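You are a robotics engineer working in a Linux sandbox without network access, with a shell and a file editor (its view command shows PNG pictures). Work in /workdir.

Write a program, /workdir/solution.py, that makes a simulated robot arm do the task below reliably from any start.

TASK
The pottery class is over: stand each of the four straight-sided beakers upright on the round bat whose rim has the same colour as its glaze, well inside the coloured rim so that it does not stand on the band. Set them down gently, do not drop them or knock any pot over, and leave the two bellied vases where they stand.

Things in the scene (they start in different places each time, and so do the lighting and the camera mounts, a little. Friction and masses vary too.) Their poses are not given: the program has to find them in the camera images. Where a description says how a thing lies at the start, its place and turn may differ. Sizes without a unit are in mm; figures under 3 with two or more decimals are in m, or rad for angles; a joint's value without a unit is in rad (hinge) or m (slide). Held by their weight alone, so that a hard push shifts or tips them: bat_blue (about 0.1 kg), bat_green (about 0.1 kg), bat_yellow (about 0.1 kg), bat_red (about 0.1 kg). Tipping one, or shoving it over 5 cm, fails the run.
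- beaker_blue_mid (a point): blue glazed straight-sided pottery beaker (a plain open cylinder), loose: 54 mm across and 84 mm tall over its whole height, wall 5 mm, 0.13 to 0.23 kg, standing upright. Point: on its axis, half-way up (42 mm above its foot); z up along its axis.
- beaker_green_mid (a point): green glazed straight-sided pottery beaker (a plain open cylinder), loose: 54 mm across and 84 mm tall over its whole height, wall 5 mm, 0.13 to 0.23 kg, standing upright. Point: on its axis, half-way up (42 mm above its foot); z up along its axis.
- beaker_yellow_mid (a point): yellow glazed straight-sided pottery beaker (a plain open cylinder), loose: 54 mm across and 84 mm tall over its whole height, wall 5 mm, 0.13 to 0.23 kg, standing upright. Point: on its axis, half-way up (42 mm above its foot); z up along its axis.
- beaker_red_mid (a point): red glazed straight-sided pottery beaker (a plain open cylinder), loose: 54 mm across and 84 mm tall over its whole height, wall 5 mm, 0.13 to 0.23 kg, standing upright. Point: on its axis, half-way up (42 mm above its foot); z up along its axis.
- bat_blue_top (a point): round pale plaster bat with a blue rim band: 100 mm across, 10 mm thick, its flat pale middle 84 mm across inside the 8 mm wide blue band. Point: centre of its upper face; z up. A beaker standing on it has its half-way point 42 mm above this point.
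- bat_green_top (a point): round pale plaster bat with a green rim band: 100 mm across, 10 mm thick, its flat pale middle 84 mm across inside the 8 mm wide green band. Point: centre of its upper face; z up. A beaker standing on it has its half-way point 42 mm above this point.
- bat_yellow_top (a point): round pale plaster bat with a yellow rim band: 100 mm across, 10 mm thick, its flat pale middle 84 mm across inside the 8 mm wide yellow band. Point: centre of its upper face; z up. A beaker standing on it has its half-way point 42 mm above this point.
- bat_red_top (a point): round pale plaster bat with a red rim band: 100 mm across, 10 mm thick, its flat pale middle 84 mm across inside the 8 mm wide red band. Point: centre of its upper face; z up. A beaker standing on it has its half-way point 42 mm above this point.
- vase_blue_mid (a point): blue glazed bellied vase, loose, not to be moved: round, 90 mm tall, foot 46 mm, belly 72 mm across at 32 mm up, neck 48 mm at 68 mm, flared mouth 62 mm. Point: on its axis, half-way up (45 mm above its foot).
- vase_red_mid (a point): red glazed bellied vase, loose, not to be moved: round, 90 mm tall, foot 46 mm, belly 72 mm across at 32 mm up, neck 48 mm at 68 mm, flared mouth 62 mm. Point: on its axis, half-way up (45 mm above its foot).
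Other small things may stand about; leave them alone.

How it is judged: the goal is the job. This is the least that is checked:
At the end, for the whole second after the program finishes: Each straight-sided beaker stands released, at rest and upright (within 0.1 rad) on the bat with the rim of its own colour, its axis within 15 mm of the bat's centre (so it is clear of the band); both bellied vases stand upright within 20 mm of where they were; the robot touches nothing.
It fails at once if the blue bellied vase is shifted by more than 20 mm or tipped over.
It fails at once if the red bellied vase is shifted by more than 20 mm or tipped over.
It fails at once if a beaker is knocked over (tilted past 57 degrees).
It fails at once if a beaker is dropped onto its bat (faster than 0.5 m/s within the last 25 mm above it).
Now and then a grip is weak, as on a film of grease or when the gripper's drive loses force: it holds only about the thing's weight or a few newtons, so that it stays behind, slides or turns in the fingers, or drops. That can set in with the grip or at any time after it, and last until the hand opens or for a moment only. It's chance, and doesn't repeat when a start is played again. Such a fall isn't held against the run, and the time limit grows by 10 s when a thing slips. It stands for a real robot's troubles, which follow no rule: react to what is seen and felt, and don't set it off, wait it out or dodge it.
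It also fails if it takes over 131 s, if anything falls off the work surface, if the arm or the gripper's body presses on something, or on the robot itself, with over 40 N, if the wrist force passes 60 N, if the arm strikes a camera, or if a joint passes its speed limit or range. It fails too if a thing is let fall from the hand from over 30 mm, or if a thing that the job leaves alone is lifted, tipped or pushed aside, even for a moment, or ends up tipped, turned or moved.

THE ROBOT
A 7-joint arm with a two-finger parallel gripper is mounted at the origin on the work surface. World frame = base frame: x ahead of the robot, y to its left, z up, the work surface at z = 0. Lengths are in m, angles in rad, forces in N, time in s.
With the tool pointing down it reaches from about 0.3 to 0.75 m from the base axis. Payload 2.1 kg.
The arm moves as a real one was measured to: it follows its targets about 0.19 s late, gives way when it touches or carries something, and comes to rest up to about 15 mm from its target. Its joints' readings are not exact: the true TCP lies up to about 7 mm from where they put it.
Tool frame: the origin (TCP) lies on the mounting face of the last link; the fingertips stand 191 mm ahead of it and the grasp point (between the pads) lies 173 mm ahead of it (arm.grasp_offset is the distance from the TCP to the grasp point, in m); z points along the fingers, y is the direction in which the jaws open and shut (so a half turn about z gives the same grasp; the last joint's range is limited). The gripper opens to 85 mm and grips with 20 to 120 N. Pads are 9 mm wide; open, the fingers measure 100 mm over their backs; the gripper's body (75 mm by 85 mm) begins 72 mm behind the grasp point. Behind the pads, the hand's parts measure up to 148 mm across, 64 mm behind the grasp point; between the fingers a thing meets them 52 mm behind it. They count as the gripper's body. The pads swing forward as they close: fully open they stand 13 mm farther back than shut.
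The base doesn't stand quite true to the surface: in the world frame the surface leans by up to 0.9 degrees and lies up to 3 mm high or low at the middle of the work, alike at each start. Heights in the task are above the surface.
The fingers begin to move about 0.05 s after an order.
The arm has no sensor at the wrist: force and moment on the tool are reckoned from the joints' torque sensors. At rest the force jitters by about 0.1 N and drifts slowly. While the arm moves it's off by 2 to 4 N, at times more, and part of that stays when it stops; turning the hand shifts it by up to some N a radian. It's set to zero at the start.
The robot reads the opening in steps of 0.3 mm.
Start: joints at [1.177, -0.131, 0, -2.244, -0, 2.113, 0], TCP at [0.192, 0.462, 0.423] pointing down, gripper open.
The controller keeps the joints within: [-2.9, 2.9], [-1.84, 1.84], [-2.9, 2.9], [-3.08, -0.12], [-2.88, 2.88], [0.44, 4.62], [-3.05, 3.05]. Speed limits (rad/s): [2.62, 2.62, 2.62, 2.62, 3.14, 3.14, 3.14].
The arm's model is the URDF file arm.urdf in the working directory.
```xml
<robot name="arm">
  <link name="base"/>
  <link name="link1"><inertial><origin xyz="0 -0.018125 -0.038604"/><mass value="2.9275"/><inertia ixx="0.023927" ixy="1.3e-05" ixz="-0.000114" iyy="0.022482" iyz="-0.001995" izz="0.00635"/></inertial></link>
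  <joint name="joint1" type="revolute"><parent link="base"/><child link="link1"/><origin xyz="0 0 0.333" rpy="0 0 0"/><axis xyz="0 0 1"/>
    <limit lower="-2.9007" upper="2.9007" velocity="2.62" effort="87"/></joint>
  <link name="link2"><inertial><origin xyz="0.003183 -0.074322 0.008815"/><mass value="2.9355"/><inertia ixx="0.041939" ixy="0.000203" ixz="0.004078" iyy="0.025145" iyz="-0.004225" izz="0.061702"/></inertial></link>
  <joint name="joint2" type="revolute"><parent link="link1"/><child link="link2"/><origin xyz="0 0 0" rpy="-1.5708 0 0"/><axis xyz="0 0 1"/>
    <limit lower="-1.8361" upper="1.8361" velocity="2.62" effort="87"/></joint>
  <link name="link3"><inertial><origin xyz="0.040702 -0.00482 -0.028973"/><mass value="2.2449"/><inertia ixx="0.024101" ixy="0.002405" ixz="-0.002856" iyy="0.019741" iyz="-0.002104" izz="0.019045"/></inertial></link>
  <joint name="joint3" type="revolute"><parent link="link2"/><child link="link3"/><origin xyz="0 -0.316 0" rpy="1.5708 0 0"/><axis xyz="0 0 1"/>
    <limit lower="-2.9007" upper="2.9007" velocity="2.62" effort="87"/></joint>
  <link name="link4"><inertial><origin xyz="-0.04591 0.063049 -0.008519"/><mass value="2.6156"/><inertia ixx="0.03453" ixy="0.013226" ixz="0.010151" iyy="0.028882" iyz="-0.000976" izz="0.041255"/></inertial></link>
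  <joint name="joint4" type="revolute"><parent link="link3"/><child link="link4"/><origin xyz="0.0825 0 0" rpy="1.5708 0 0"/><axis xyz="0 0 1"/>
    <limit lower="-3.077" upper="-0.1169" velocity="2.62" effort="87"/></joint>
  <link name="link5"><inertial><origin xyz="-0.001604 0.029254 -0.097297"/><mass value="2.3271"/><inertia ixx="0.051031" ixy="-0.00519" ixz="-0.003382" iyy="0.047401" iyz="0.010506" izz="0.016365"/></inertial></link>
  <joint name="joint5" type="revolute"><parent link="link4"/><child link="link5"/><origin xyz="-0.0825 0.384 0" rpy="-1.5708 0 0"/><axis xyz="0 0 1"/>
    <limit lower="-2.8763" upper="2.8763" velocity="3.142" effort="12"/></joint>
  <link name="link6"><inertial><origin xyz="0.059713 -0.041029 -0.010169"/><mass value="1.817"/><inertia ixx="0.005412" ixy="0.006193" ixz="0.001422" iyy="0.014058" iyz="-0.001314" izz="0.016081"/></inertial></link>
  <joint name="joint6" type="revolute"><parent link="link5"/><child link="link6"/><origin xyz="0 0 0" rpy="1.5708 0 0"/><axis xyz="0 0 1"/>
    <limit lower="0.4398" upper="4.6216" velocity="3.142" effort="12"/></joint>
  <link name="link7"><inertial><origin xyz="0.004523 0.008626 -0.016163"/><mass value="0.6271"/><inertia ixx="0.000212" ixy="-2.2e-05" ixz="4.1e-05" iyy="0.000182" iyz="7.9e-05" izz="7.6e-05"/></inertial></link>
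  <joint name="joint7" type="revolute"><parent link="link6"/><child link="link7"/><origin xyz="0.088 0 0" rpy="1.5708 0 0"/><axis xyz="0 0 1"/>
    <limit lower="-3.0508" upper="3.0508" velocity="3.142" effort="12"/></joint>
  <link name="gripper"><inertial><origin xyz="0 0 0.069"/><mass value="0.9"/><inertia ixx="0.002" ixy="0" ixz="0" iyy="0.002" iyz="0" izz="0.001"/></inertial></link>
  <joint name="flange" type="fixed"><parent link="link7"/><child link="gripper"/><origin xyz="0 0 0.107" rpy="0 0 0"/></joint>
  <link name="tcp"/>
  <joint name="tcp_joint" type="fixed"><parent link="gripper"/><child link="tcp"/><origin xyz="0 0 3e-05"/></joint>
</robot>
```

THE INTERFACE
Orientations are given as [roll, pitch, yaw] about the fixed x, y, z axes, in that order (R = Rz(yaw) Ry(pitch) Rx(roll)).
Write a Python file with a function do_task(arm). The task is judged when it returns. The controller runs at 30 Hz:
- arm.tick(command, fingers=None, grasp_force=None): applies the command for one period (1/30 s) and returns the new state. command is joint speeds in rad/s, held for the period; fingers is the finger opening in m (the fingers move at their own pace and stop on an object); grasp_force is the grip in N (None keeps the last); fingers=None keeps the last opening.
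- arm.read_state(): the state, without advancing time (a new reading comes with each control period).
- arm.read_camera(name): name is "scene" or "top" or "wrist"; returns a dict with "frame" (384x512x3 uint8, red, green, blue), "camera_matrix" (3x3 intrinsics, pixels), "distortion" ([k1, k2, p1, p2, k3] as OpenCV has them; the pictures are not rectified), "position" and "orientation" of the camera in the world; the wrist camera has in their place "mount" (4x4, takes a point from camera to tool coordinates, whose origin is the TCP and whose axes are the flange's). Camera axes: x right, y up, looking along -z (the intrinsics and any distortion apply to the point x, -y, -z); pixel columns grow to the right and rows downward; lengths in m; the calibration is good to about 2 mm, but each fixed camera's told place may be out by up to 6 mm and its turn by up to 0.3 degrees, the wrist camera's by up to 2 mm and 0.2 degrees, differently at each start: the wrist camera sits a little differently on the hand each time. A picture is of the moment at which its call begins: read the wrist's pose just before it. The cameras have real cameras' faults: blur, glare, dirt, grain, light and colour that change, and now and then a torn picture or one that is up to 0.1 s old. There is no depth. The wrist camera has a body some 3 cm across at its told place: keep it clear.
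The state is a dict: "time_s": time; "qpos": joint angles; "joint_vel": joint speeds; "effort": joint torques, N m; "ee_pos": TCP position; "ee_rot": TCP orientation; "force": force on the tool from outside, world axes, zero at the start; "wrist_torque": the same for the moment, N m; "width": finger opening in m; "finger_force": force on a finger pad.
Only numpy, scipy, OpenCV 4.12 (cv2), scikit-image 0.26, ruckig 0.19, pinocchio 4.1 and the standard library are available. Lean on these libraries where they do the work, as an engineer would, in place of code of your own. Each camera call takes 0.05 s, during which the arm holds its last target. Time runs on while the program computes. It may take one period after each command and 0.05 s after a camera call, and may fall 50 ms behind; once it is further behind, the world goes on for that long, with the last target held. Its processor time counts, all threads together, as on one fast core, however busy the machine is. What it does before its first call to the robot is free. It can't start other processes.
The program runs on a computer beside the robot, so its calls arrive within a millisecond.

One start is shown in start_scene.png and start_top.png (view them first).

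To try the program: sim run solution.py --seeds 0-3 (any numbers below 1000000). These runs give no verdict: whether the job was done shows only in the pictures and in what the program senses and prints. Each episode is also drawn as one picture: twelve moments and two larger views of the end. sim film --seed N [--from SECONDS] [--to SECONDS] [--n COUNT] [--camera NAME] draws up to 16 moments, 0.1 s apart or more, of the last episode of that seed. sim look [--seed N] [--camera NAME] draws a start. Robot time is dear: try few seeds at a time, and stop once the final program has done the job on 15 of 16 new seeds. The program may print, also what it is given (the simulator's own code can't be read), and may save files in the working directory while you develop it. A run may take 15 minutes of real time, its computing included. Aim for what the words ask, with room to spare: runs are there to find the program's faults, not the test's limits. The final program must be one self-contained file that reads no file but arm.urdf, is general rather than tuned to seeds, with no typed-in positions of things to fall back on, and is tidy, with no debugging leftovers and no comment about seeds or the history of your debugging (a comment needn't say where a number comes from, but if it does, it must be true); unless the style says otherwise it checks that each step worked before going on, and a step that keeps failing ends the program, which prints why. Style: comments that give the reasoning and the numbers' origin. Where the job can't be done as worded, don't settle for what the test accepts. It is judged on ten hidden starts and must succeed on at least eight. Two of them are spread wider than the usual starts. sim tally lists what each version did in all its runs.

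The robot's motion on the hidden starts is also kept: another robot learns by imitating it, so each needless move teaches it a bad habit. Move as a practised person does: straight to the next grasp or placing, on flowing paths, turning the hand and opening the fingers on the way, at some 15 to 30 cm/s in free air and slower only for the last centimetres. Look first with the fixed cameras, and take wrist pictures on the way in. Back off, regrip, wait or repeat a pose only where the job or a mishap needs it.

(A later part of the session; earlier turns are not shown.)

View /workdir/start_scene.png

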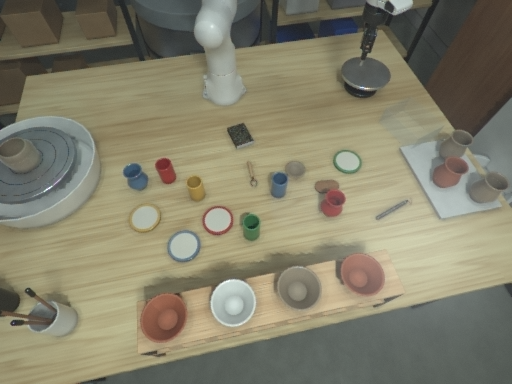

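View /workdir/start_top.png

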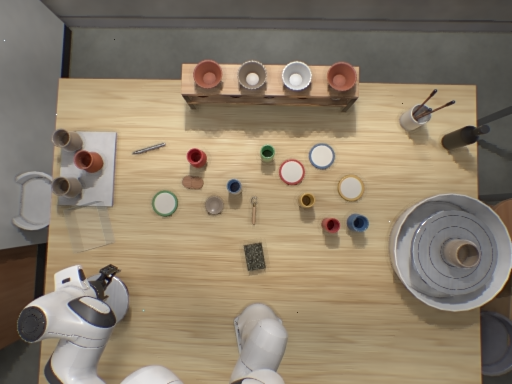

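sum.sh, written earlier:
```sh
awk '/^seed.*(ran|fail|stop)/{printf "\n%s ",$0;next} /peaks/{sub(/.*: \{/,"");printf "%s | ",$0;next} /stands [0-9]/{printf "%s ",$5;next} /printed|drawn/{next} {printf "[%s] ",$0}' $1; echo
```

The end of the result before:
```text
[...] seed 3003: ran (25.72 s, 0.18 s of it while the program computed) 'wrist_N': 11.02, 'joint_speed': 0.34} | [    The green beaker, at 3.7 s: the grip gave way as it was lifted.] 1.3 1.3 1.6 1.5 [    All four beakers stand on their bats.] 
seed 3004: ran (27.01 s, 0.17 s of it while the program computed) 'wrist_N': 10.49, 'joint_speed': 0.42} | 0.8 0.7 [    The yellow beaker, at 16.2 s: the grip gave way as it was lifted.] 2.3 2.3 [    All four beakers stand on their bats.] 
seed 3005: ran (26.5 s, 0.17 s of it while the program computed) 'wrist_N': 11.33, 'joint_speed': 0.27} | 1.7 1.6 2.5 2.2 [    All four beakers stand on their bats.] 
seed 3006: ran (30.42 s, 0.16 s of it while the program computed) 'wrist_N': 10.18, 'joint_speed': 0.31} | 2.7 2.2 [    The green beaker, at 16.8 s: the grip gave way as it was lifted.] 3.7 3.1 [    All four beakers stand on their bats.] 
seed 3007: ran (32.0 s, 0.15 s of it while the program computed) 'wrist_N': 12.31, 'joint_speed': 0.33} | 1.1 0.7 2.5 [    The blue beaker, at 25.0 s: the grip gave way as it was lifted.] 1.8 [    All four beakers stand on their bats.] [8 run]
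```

```bash
cd /workdir; sim film --seed 3002 --from 2.8 --to 5.8 --n 16 --camera wrist; sim film --seed 3003 --from 2.9 --to 4.0 --n 12 --camera wrist;  sim film --seed 3006 --from 16.0 --to 17.1 --n 12 --camera wrist
```

```text
picture: /workdir/pics/part_1_3002.png
picture: /workdir/pics/part_2_3003.png
picture: /workdir/pics/part_3_3006.png
```

View /workdir/pics/part_1_3002.png

View /workdir/pics/part_2_3003.png

View /workdir/pics/part_3_3006.png

```bash
cd /workdir; python3 - <<'E'
import pickle,numpy as np
log,sh=pickle.load(open('data/r_17339233.pkl','rb'))
for l in log:
    s=l[2]
    if 21.4<s['time_s']<23.8: print(round(s['time_s'],2),l[1],round(s['width'],4),round(s['finger_force'],1),round(s['force'][2],1),(l[3][2]*1000).round(),(s['ee_pos'][2]*1000-173).round(1))
E
sed -n '/^seed 9: /,/^seed 10: /p' o3.txt | grep -B4 -A6 "gave way"
```

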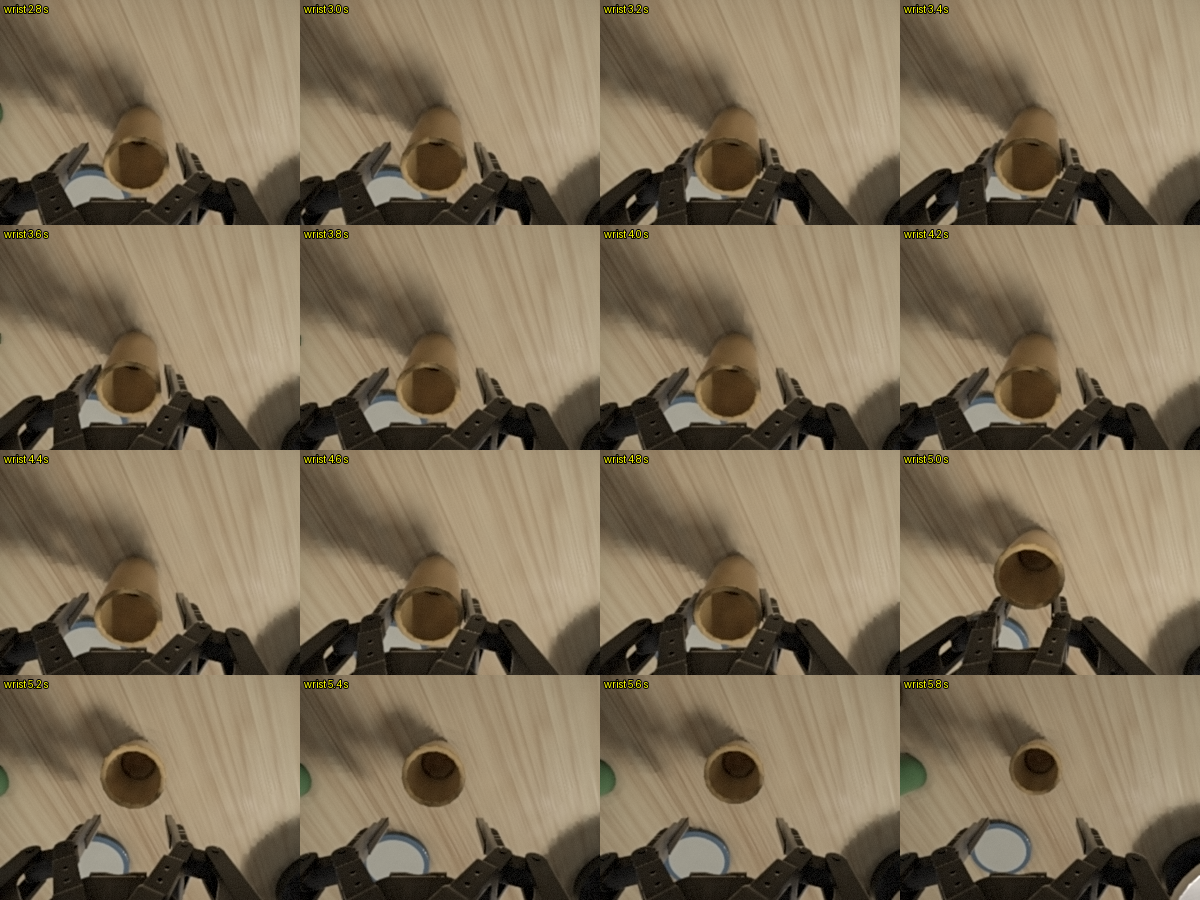

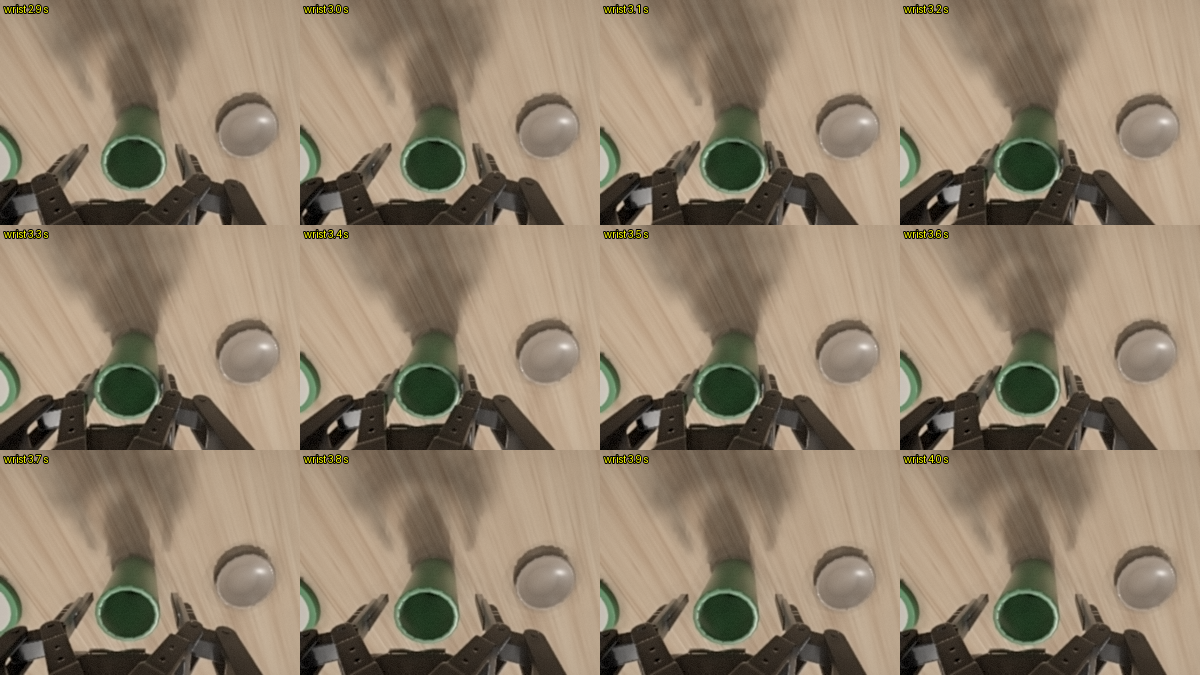

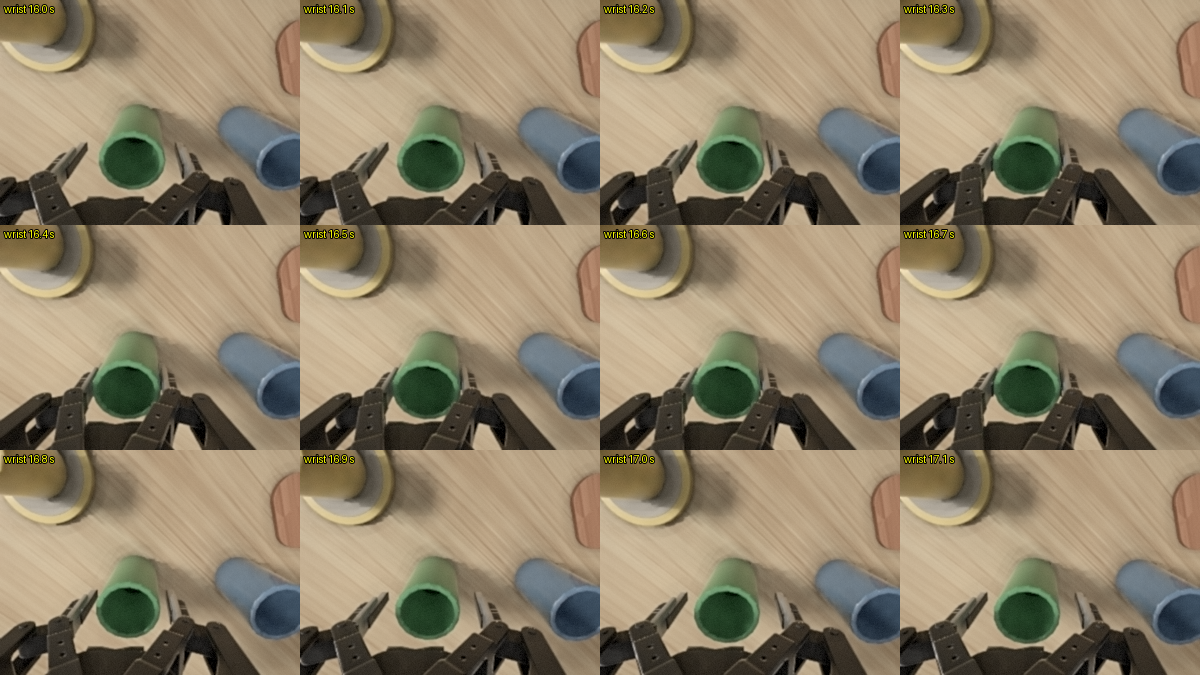

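```text
21.43 0.0 0.0835 0.0 -0.6 58.0 60.0
21.47 0.0 0.079 0.0 0.3 58.0 59.7
21.5 0.0 0.0741 0.0 -1.2 58.0 59.4
21.53 0.0 0.0692 0.0 -2.2 58.0 59.1
21.57 0.0 0.064 0.0 -1.9 58.0 58.9
21.6 0.0 0.0591 0.0 -0.9 58.0 58.7
21.63 0.0 0.0543 11.8 13.9 58.0 58.5
21.67 0.0 0.053 53.9 -1.1 58.0 59.7
21.7 0.0 0.053 53.9 -1.7 58.0 60.0
21.73 0.0 0.053 54.0 -3.5 58.0 59.7
21.77 0.0 0.053 55.5 7.2 59.0 59.0
21.8 0.0 0.053 54.1 -0.6 60.0 58.9
21.83 0.0 0.052 34.3 -0.1 62.0 59.0
21.87 0.0 0.0513 59.5 -0.9 65.0 58.9
21.9 0.0 0.052 40.4 -3.3 69.0 58.9
21.93 0.0 0.0523 13.2 -3.4 74.0 58.8
21.97 0.0 0.0523 11.4 -3.7 79.0 58.9
22.0 0.085 0.0523 10.2 -5.0 74.0 59.5
22.03 0.085 0.0536 0.0 -3.2 69.0 60.7
22.07 0.085 0.0585 0.0 -1.1 64.0 62.3
22.1 0.085 0.0634 0.0 -2.8 60.0 64.1
22.13 0.085 0.0682 0.0 -2.5 59.0 65.3
22.17 0.085 0.0735 0.0 -0.4 61.0 65.6
22.2 0.085 0.0783 0.0 -0.3 61.0 65.2
22.28 0.085 0.0848 0.0 -3.6 61.0 63.3
22.32 0.085 0.0851 0.0 -2.4 61.0 62.6
22.35 0.085 0.0851 0.0 -2.4 60.0 62.0
22.38 0.085 0.0851 0.0 -2.3 60.0 61.6
22.42 0.085 0.0851 0.0 -2.1 60.0 61.3
22.45 0.085 0.0851 0.0 -1.6 59.0 61.1
22.48 0.085 0.0851 0.0 -1.3 59.0 60.8
22.52 0.085 0.0851 0.0 -1.4 59.0 60.5
22.6 0.085 0.0851 0.0 -0.7 58.0 59.6
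22.63 0.085 0.0851 0.0 0.6 58.0 59.3
22.67 0.085 0.0851 0.0 -0.3 58.0 58.9
22.7 0.085 0.0851 0.0 -0.6 58.0 58.5
22.73 0.085 0.0851 0.0 -0.8 58.0 58.2
22.77 0.085 0.0851 0.0 -0.2 58.0 57.9
22.8 0.085 0.0851 0.0 0.2 57.0 57.6
22.83 0.085 0.0851 0.0 -0.4 57.0 57.4
22.87 0.0 0.0851 0.0 -0.5 57.0 57.2
22.9 0.0 0.0835 0.0 -1.0 57.0 57.1
22.93 0.0 0.079 0.0 -1.5 57.0 57.0
22.97 0.0 0.0741 0.0 -2.1 57.0 56.9
23.0 0.0 0.0692 0.0 -1.8 57.0 56.9
23.03 0.0 0.064 0.0 -1.0 57.0 56.9
23.07 0.0 0.0591 0.0 -1.9 57.0 56.8
23.1 0.0 0.0539 1.3 0.8 57.0 56.8
23.13 0.0 0.0517 53.9 -0.9 57.0 57.5
23.17 0.0 0.0517 53.9 -2.6 57.0 58.2
23.2 0.0 0.0517 53.9 -3.0 58.0 58.3
23.23 0.0 0.0517 53.9 -2.7 58.0 58.0
23.27 0.0 0.0517 53.9 -1.5 59.0 57.5
23.3 0.0 0.0517 54.7 2.3 61.0 57.2
23.33 0.0 0.0517 54.1 -2.3 64.0 57.3
23.37 0.0 0.0517 54.1 -2.6 68.0 57.3
23.4 0.0 0.0517 54.1 -3.3 73.0 57.3
23.43 0.0 0.0517 54.1 -4.0 79.0 57.6
23.47 0.0 0.0517 54.1 -5.0 85.0 58.3
23.5 0.0 0.0517 54.0 -5.1 91.0 59.7
23.53 0.0 0.0517 54.0 -6.7 97.0 61.8
23.57 0.0 0.0517 54.0 -5.8 102.0 64.9
23.6 0.0 0.0517 54.0 -6.6 106.0 68.7
23.63 0.0 0.0517 54.0 -3.6 110.0 73.2
23.72 0.0 0.0517 54.0 -4.8 112.0 85.9
23.75 0.0 0.0517 54.0 -5.3 113.0 91.0
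23.78 0.0 0.0517 54.0 -2.9 113.0 95.8
    The blue beaker stands 0.3 mm from the centre of its bat.
       fit beaker_edges False 20.33 [531.  55. 162.] [646.9  68.3   2.4] 0.019 0.7
       fit beaker_edges False 20.65 [608.  65. 157.] [639.1  64.5   1.4] 0.028 0.93
       fit beaker_edges False 20.97 [641.  69. 115.] [638.2  64.2   5.8] 0.016 0.95
    The green beaker, at 22.2 s: the grip gave way as it was lifted.
       fit beaker_edges False 22.28 [638.  64.  65.] [640.3  66.9   5.5] 0.011 0.93
       fit beaker_edges False 22.6 [638.  64.  61.] [640.3  67.1   5.5] 0.008 0.87
       fit beaker_edges True 23.72 [641.  68.  73.] [640.7  67.1  21.4] 0.017 0.85
       fit beaker_edges True 24.2 [607.  92. 110.] [605.4  90.9  58.4] 0.013 0.76
       fit beaker_edges True 24.68 [503. 162. 112.] [503.  161.5  60.9] 0.01 0.78
       fit bat_edges False 24.68 [503. 162. 112.] [394.8 221.6  14.4] 0.05 0.86
```

```bash
cd /workdir; sim run solution.py --seeds 3008-3015 > f4.txt; sh sum.sh f4.txt; md5sum solution.py; sim tally; python3 - <<'E'
import cv2,glob,numpy as np
for g in range(2):
    rows=[]
    for s in range(3000+8*g,3008+8*g):
        im=cv2.imread(glob.glob(f'pics/film_*_{s}.png')[0])
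        a=cv2.resize(im[60:180,20:270],(500,240),interpolation=cv2.INTER_CUBIC); b=cv2.resize(im[510:630,920:1170],(500,240),interpolation=cv2.INTER_CUBIC); c=cv2.resize(im[800:1010,720:1100],(434,240)); d=cv2.resize(im[760:1060,100:500],(320,240))
        rows.append(cv2.putText(np.hstack([a,b,c,d]),str(s),(5,20),0,.7,(0,255,255),2))
    cv2.imwrite(f'pics/end{g}.png',np.vstack(rows))
E
```

View /workdir/pics/end0.png

View /workdir/pics/end1.png

```text

seed 3008: ran (28.12 s, 0.17 s of it while the program computed) 'wrist_N': 10.39, 'joint_speed': 0.35} | 2.4 1.6 1.4 2.6 [    All four beakers stand on their bats.] 
seed 3009: ran (26.82 s, 0.17 s of it while the program computed) 'wrist_N': 10.75, 'joint_speed': 0.38} | 1.9 2.7 1.4 2.0 [    All four beakers stand on their bats.] 
seed 3010: ran (26.33 s, 0.17 s of it while the program computed) 'wrist_N': 11.38, 'joint_speed': 0.34} | 1.1 0.4 3.6 2.0 [    All four beakers stand on their bats.] 
seed 3011: ran (31.43 s, 0.18 s of it while the program computed) 'wrist_N': 11.14, 'joint_speed': 0.43} | 0.6 0.6 [    The blue beaker, at 18.6 s: the grip gave way as it was lifted.] 1.6 3.9 [    All four beakers stand on their bats.] 
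seed 3012: ran (25.42 s, 0.18 s of it while the program computed) 'wrist_N': 14.54, 'joint_speed': 0.36} | 2.8 2.2 1.8 2.0 [    All four beakers stand on their bats.] 
seed 3013: ran (32.61 s, 0.17 s of it while the program computed) 'wrist_N': 10.94, 'joint_speed': 0.4} | 2.1 2.4 4.0 1.5 [    All four beakers stand on their bats.] 
seed 3014: ran (29.19 s, 0.17 s of it while the program computed) 'wrist_N': 11.01, 'joint_speed': 0.41} | 0.6 2.1 1.8 3.5 [    All four beakers stand on their bats.] 
seed 3015: ran (25.16 s, 0.17 s of it while the program computed) 'wrist_N': 11.28, 'joint_speed': 0.43} | 3.2 1.7 2.4 0.9 [    All four beakers stand on their bats.] [8 run] 
ccb3602fe68e19505aab2b6c495d9cd3  solution.py
versions 1-1: 20 runs
version 2, exp1.py: 1 runs, on seeds 2; peak wrist force 1 N, highest fall 0 mm, largest shift of a thing to be left alone 0 mm
version 3, d.py: 1 runs, on seeds 0; peak wrist force 12 N, highest fall 0 mm, largest shift of a thing to be left alone 0 mm
version 4, d.py: 1 runs, on seeds 0; peak wrist force 13 N, highest fall 0 mm, largest shift of a thing to be left alone 0 mm
version 5, d.py: 6 runs, on seeds 1-6; peak wrist force 12 N, highest fall 0 mm, largest shift of a thing to be left alone 0 mm
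version 6, di.py: 2 runs, on seeds 7-8; peak wrist force 12 N, highest fall 88 mm, largest shift of a thing to be left alone 0 mm
version 7, d.py: 8 runs, on seeds 8-15; peak wrist force 19 N, highest fall 0 mm, largest shift of a thing to be left alone 0 mm
version 8, di.py: 1 runs, on seeds 15; peak wrist force 11 N, highest fall 9 mm, largest shift of a thing to be left alone 0 mm
version 9, solution.py: 8 runs, on seeds 1000-1007; peak wrist force 18 N, highest fall 0 mm, largest shift of a thing to be left alone 0 mm
version 10, d.py: 1 runs, on seeds 1004; peak wrist force 10 N, highest fall 0 mm, largest shift of a thing to be left alone 0 mm
version 11, solution.py: 8 runs, on seeds 2000-2007; peak wrist force 25 N, highest fall 0 mm, largest shift of a thing to be left alone 0 mm
version 12, d.py: 1 runs, on seeds 2003; peak wrist force 10 N, highest fall 0 mm, largest shift of a thing to be left alone 0 mm
version 13, solution.py as it stands: 16 runs, on seeds 3000-3015; peak wrist force 20 N, highest fall 0 mm, largest shift of a thing to be left alone 0 mm
```

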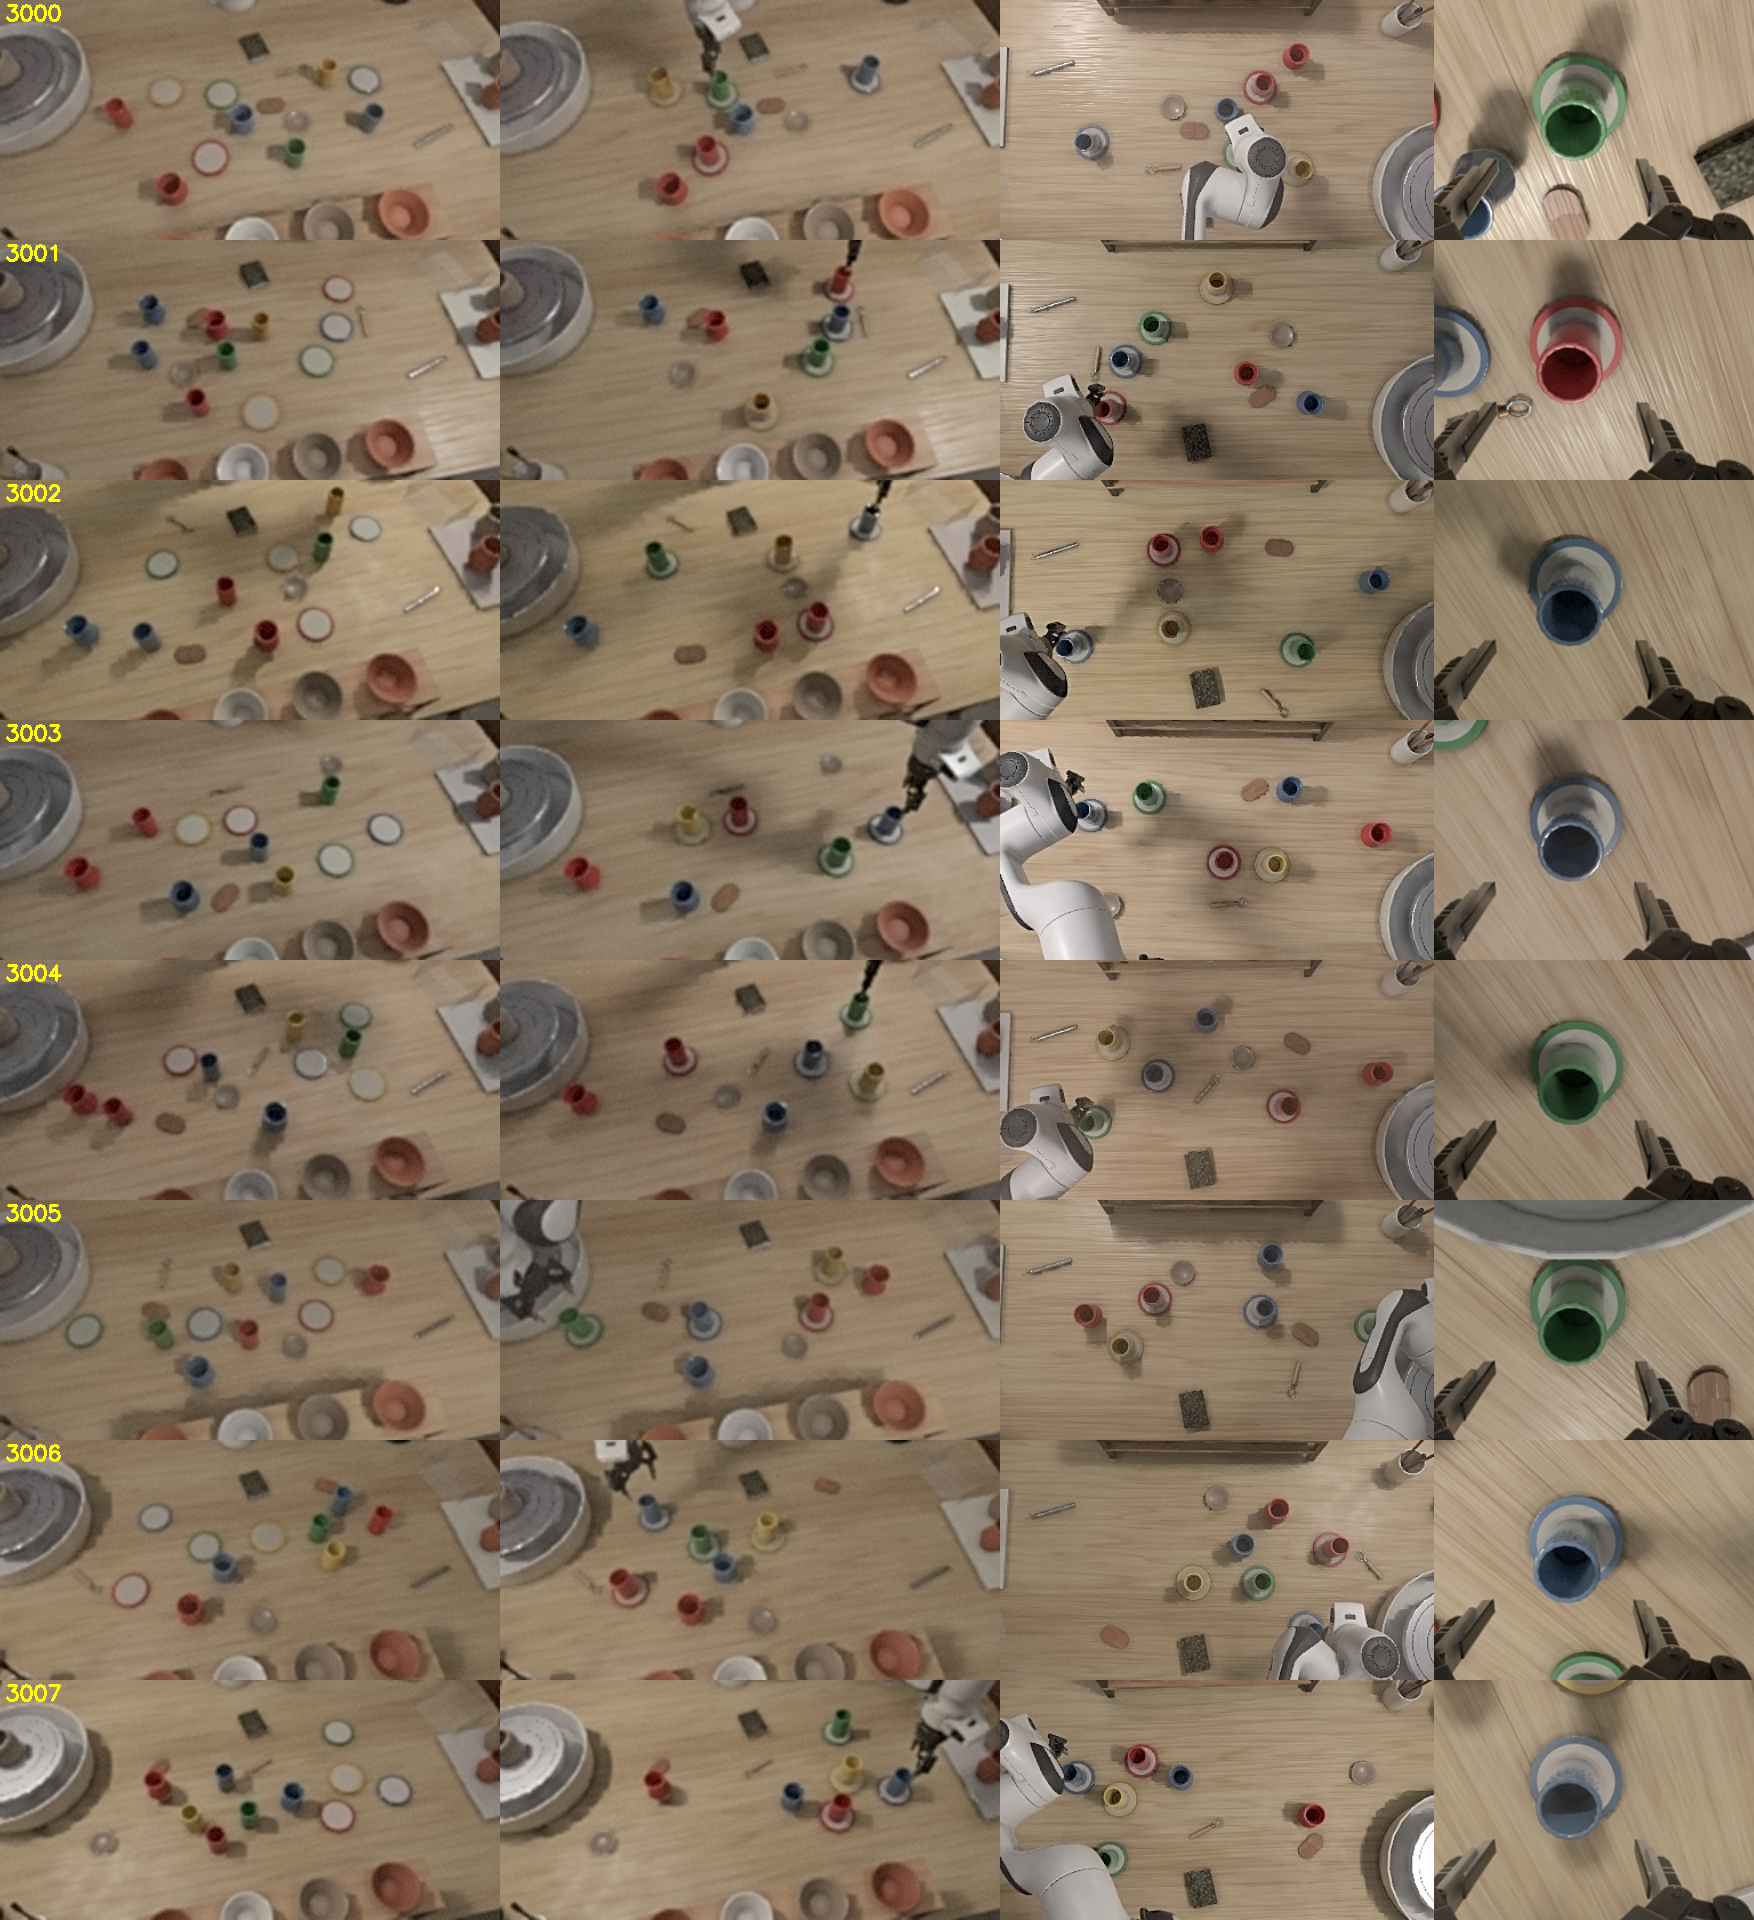

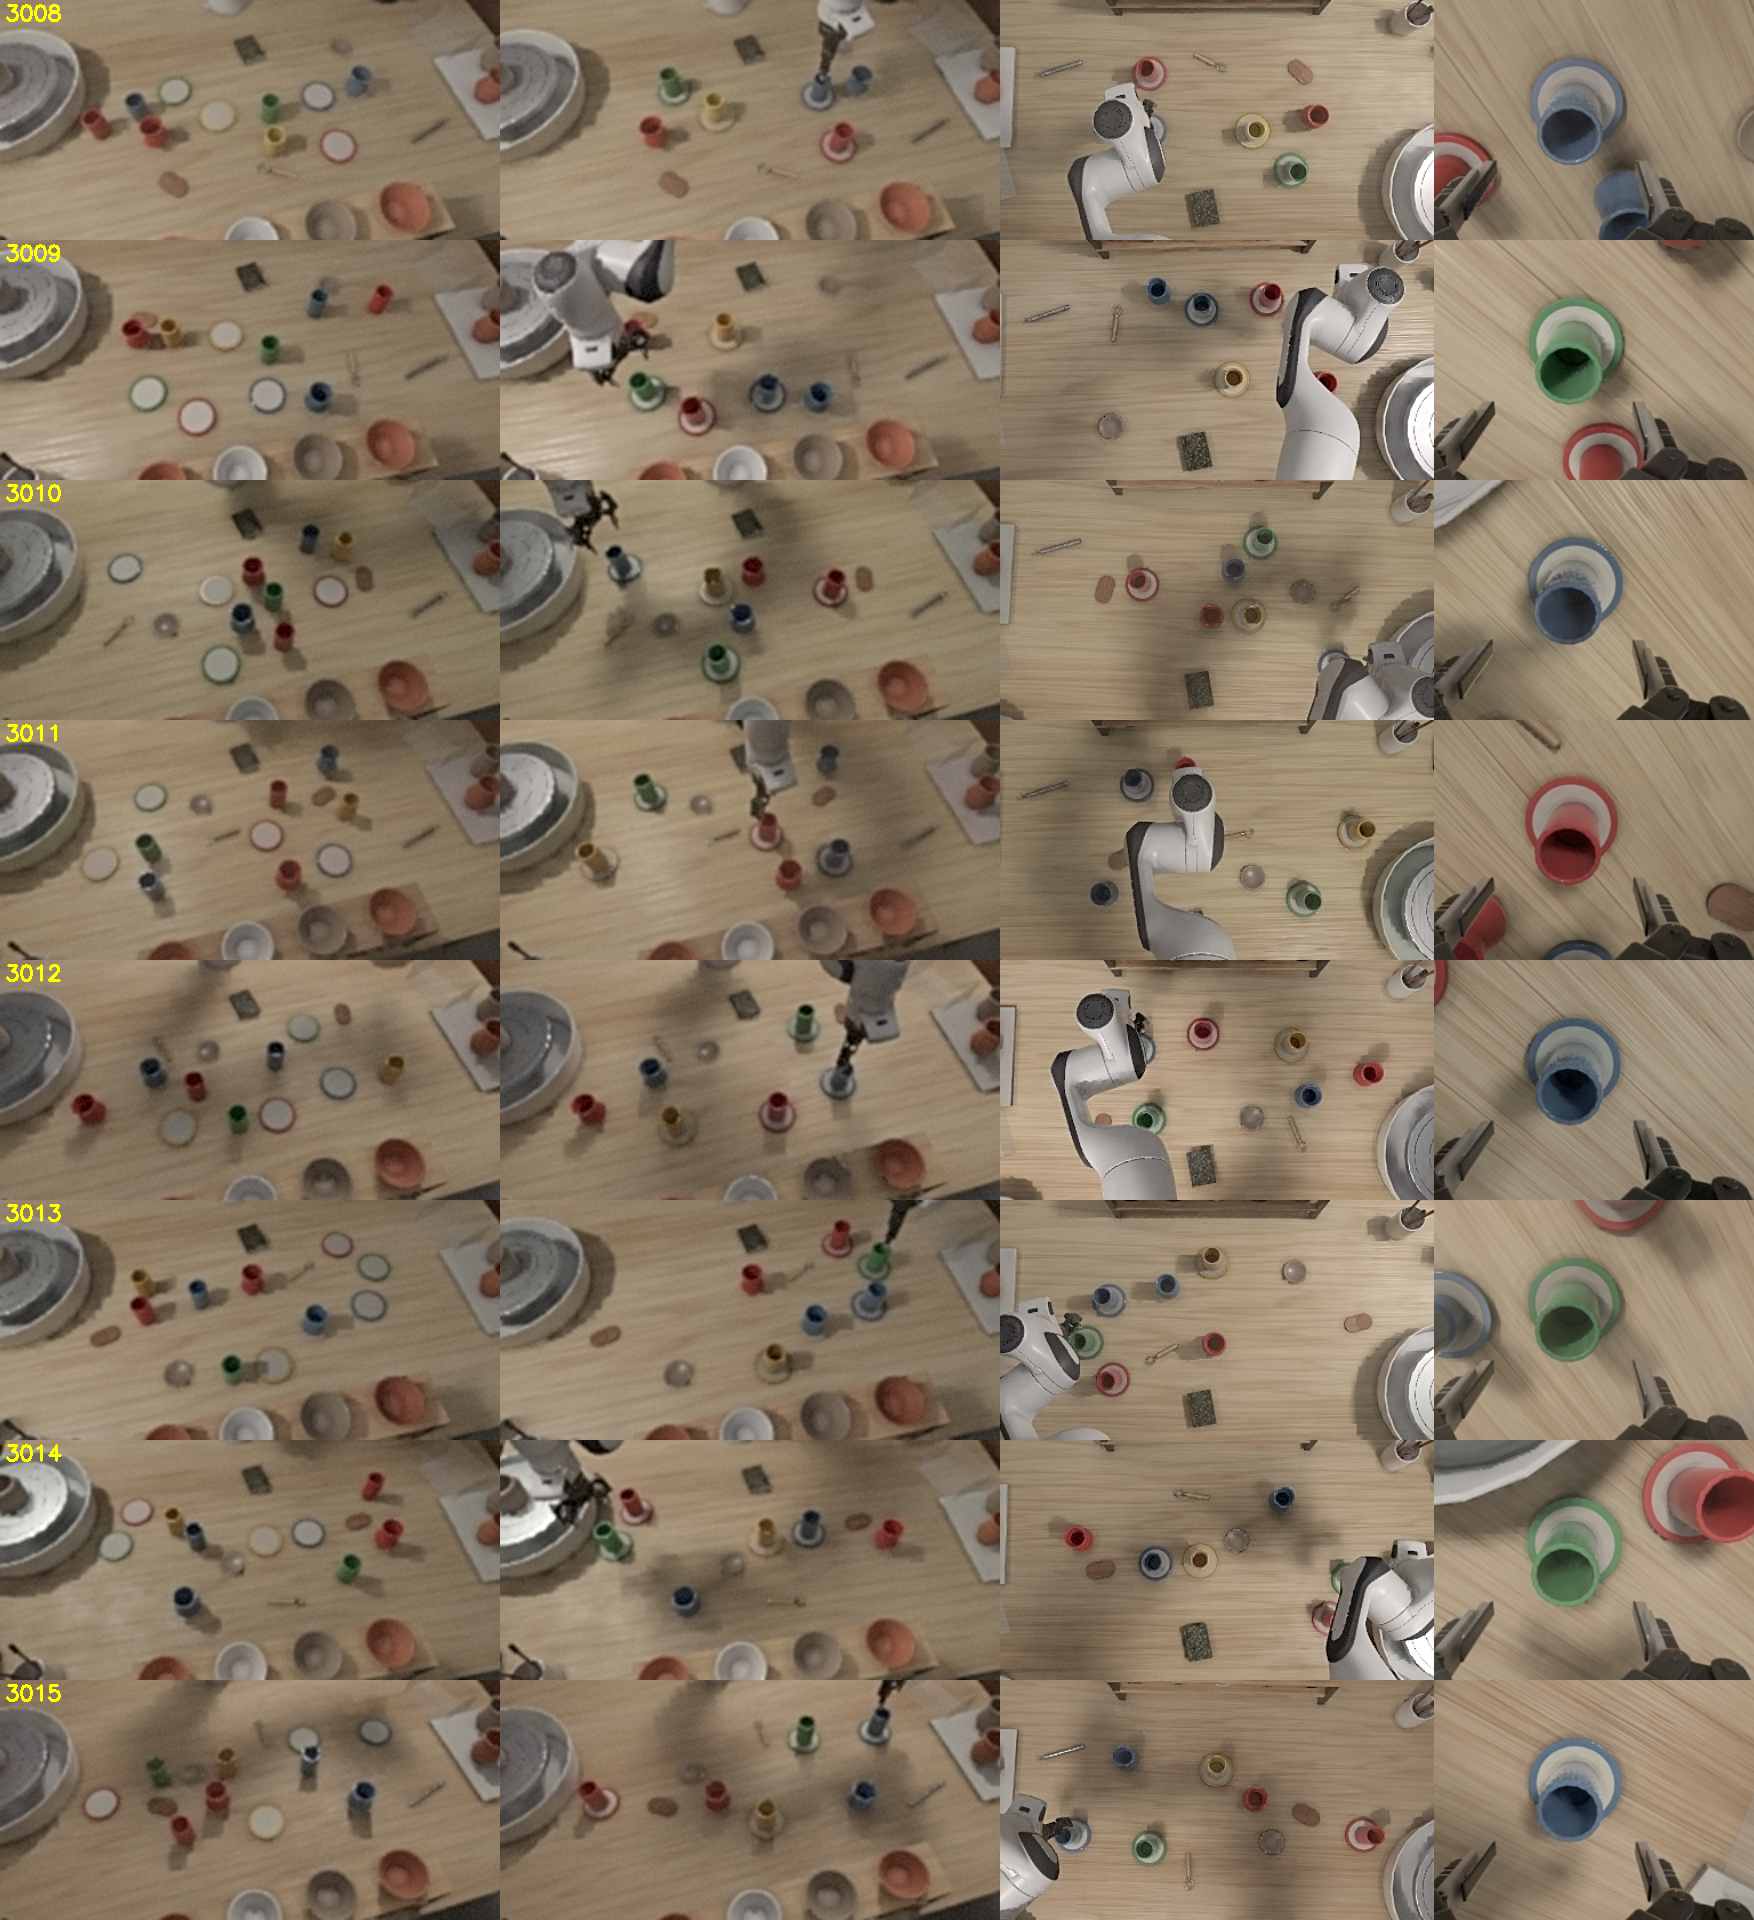

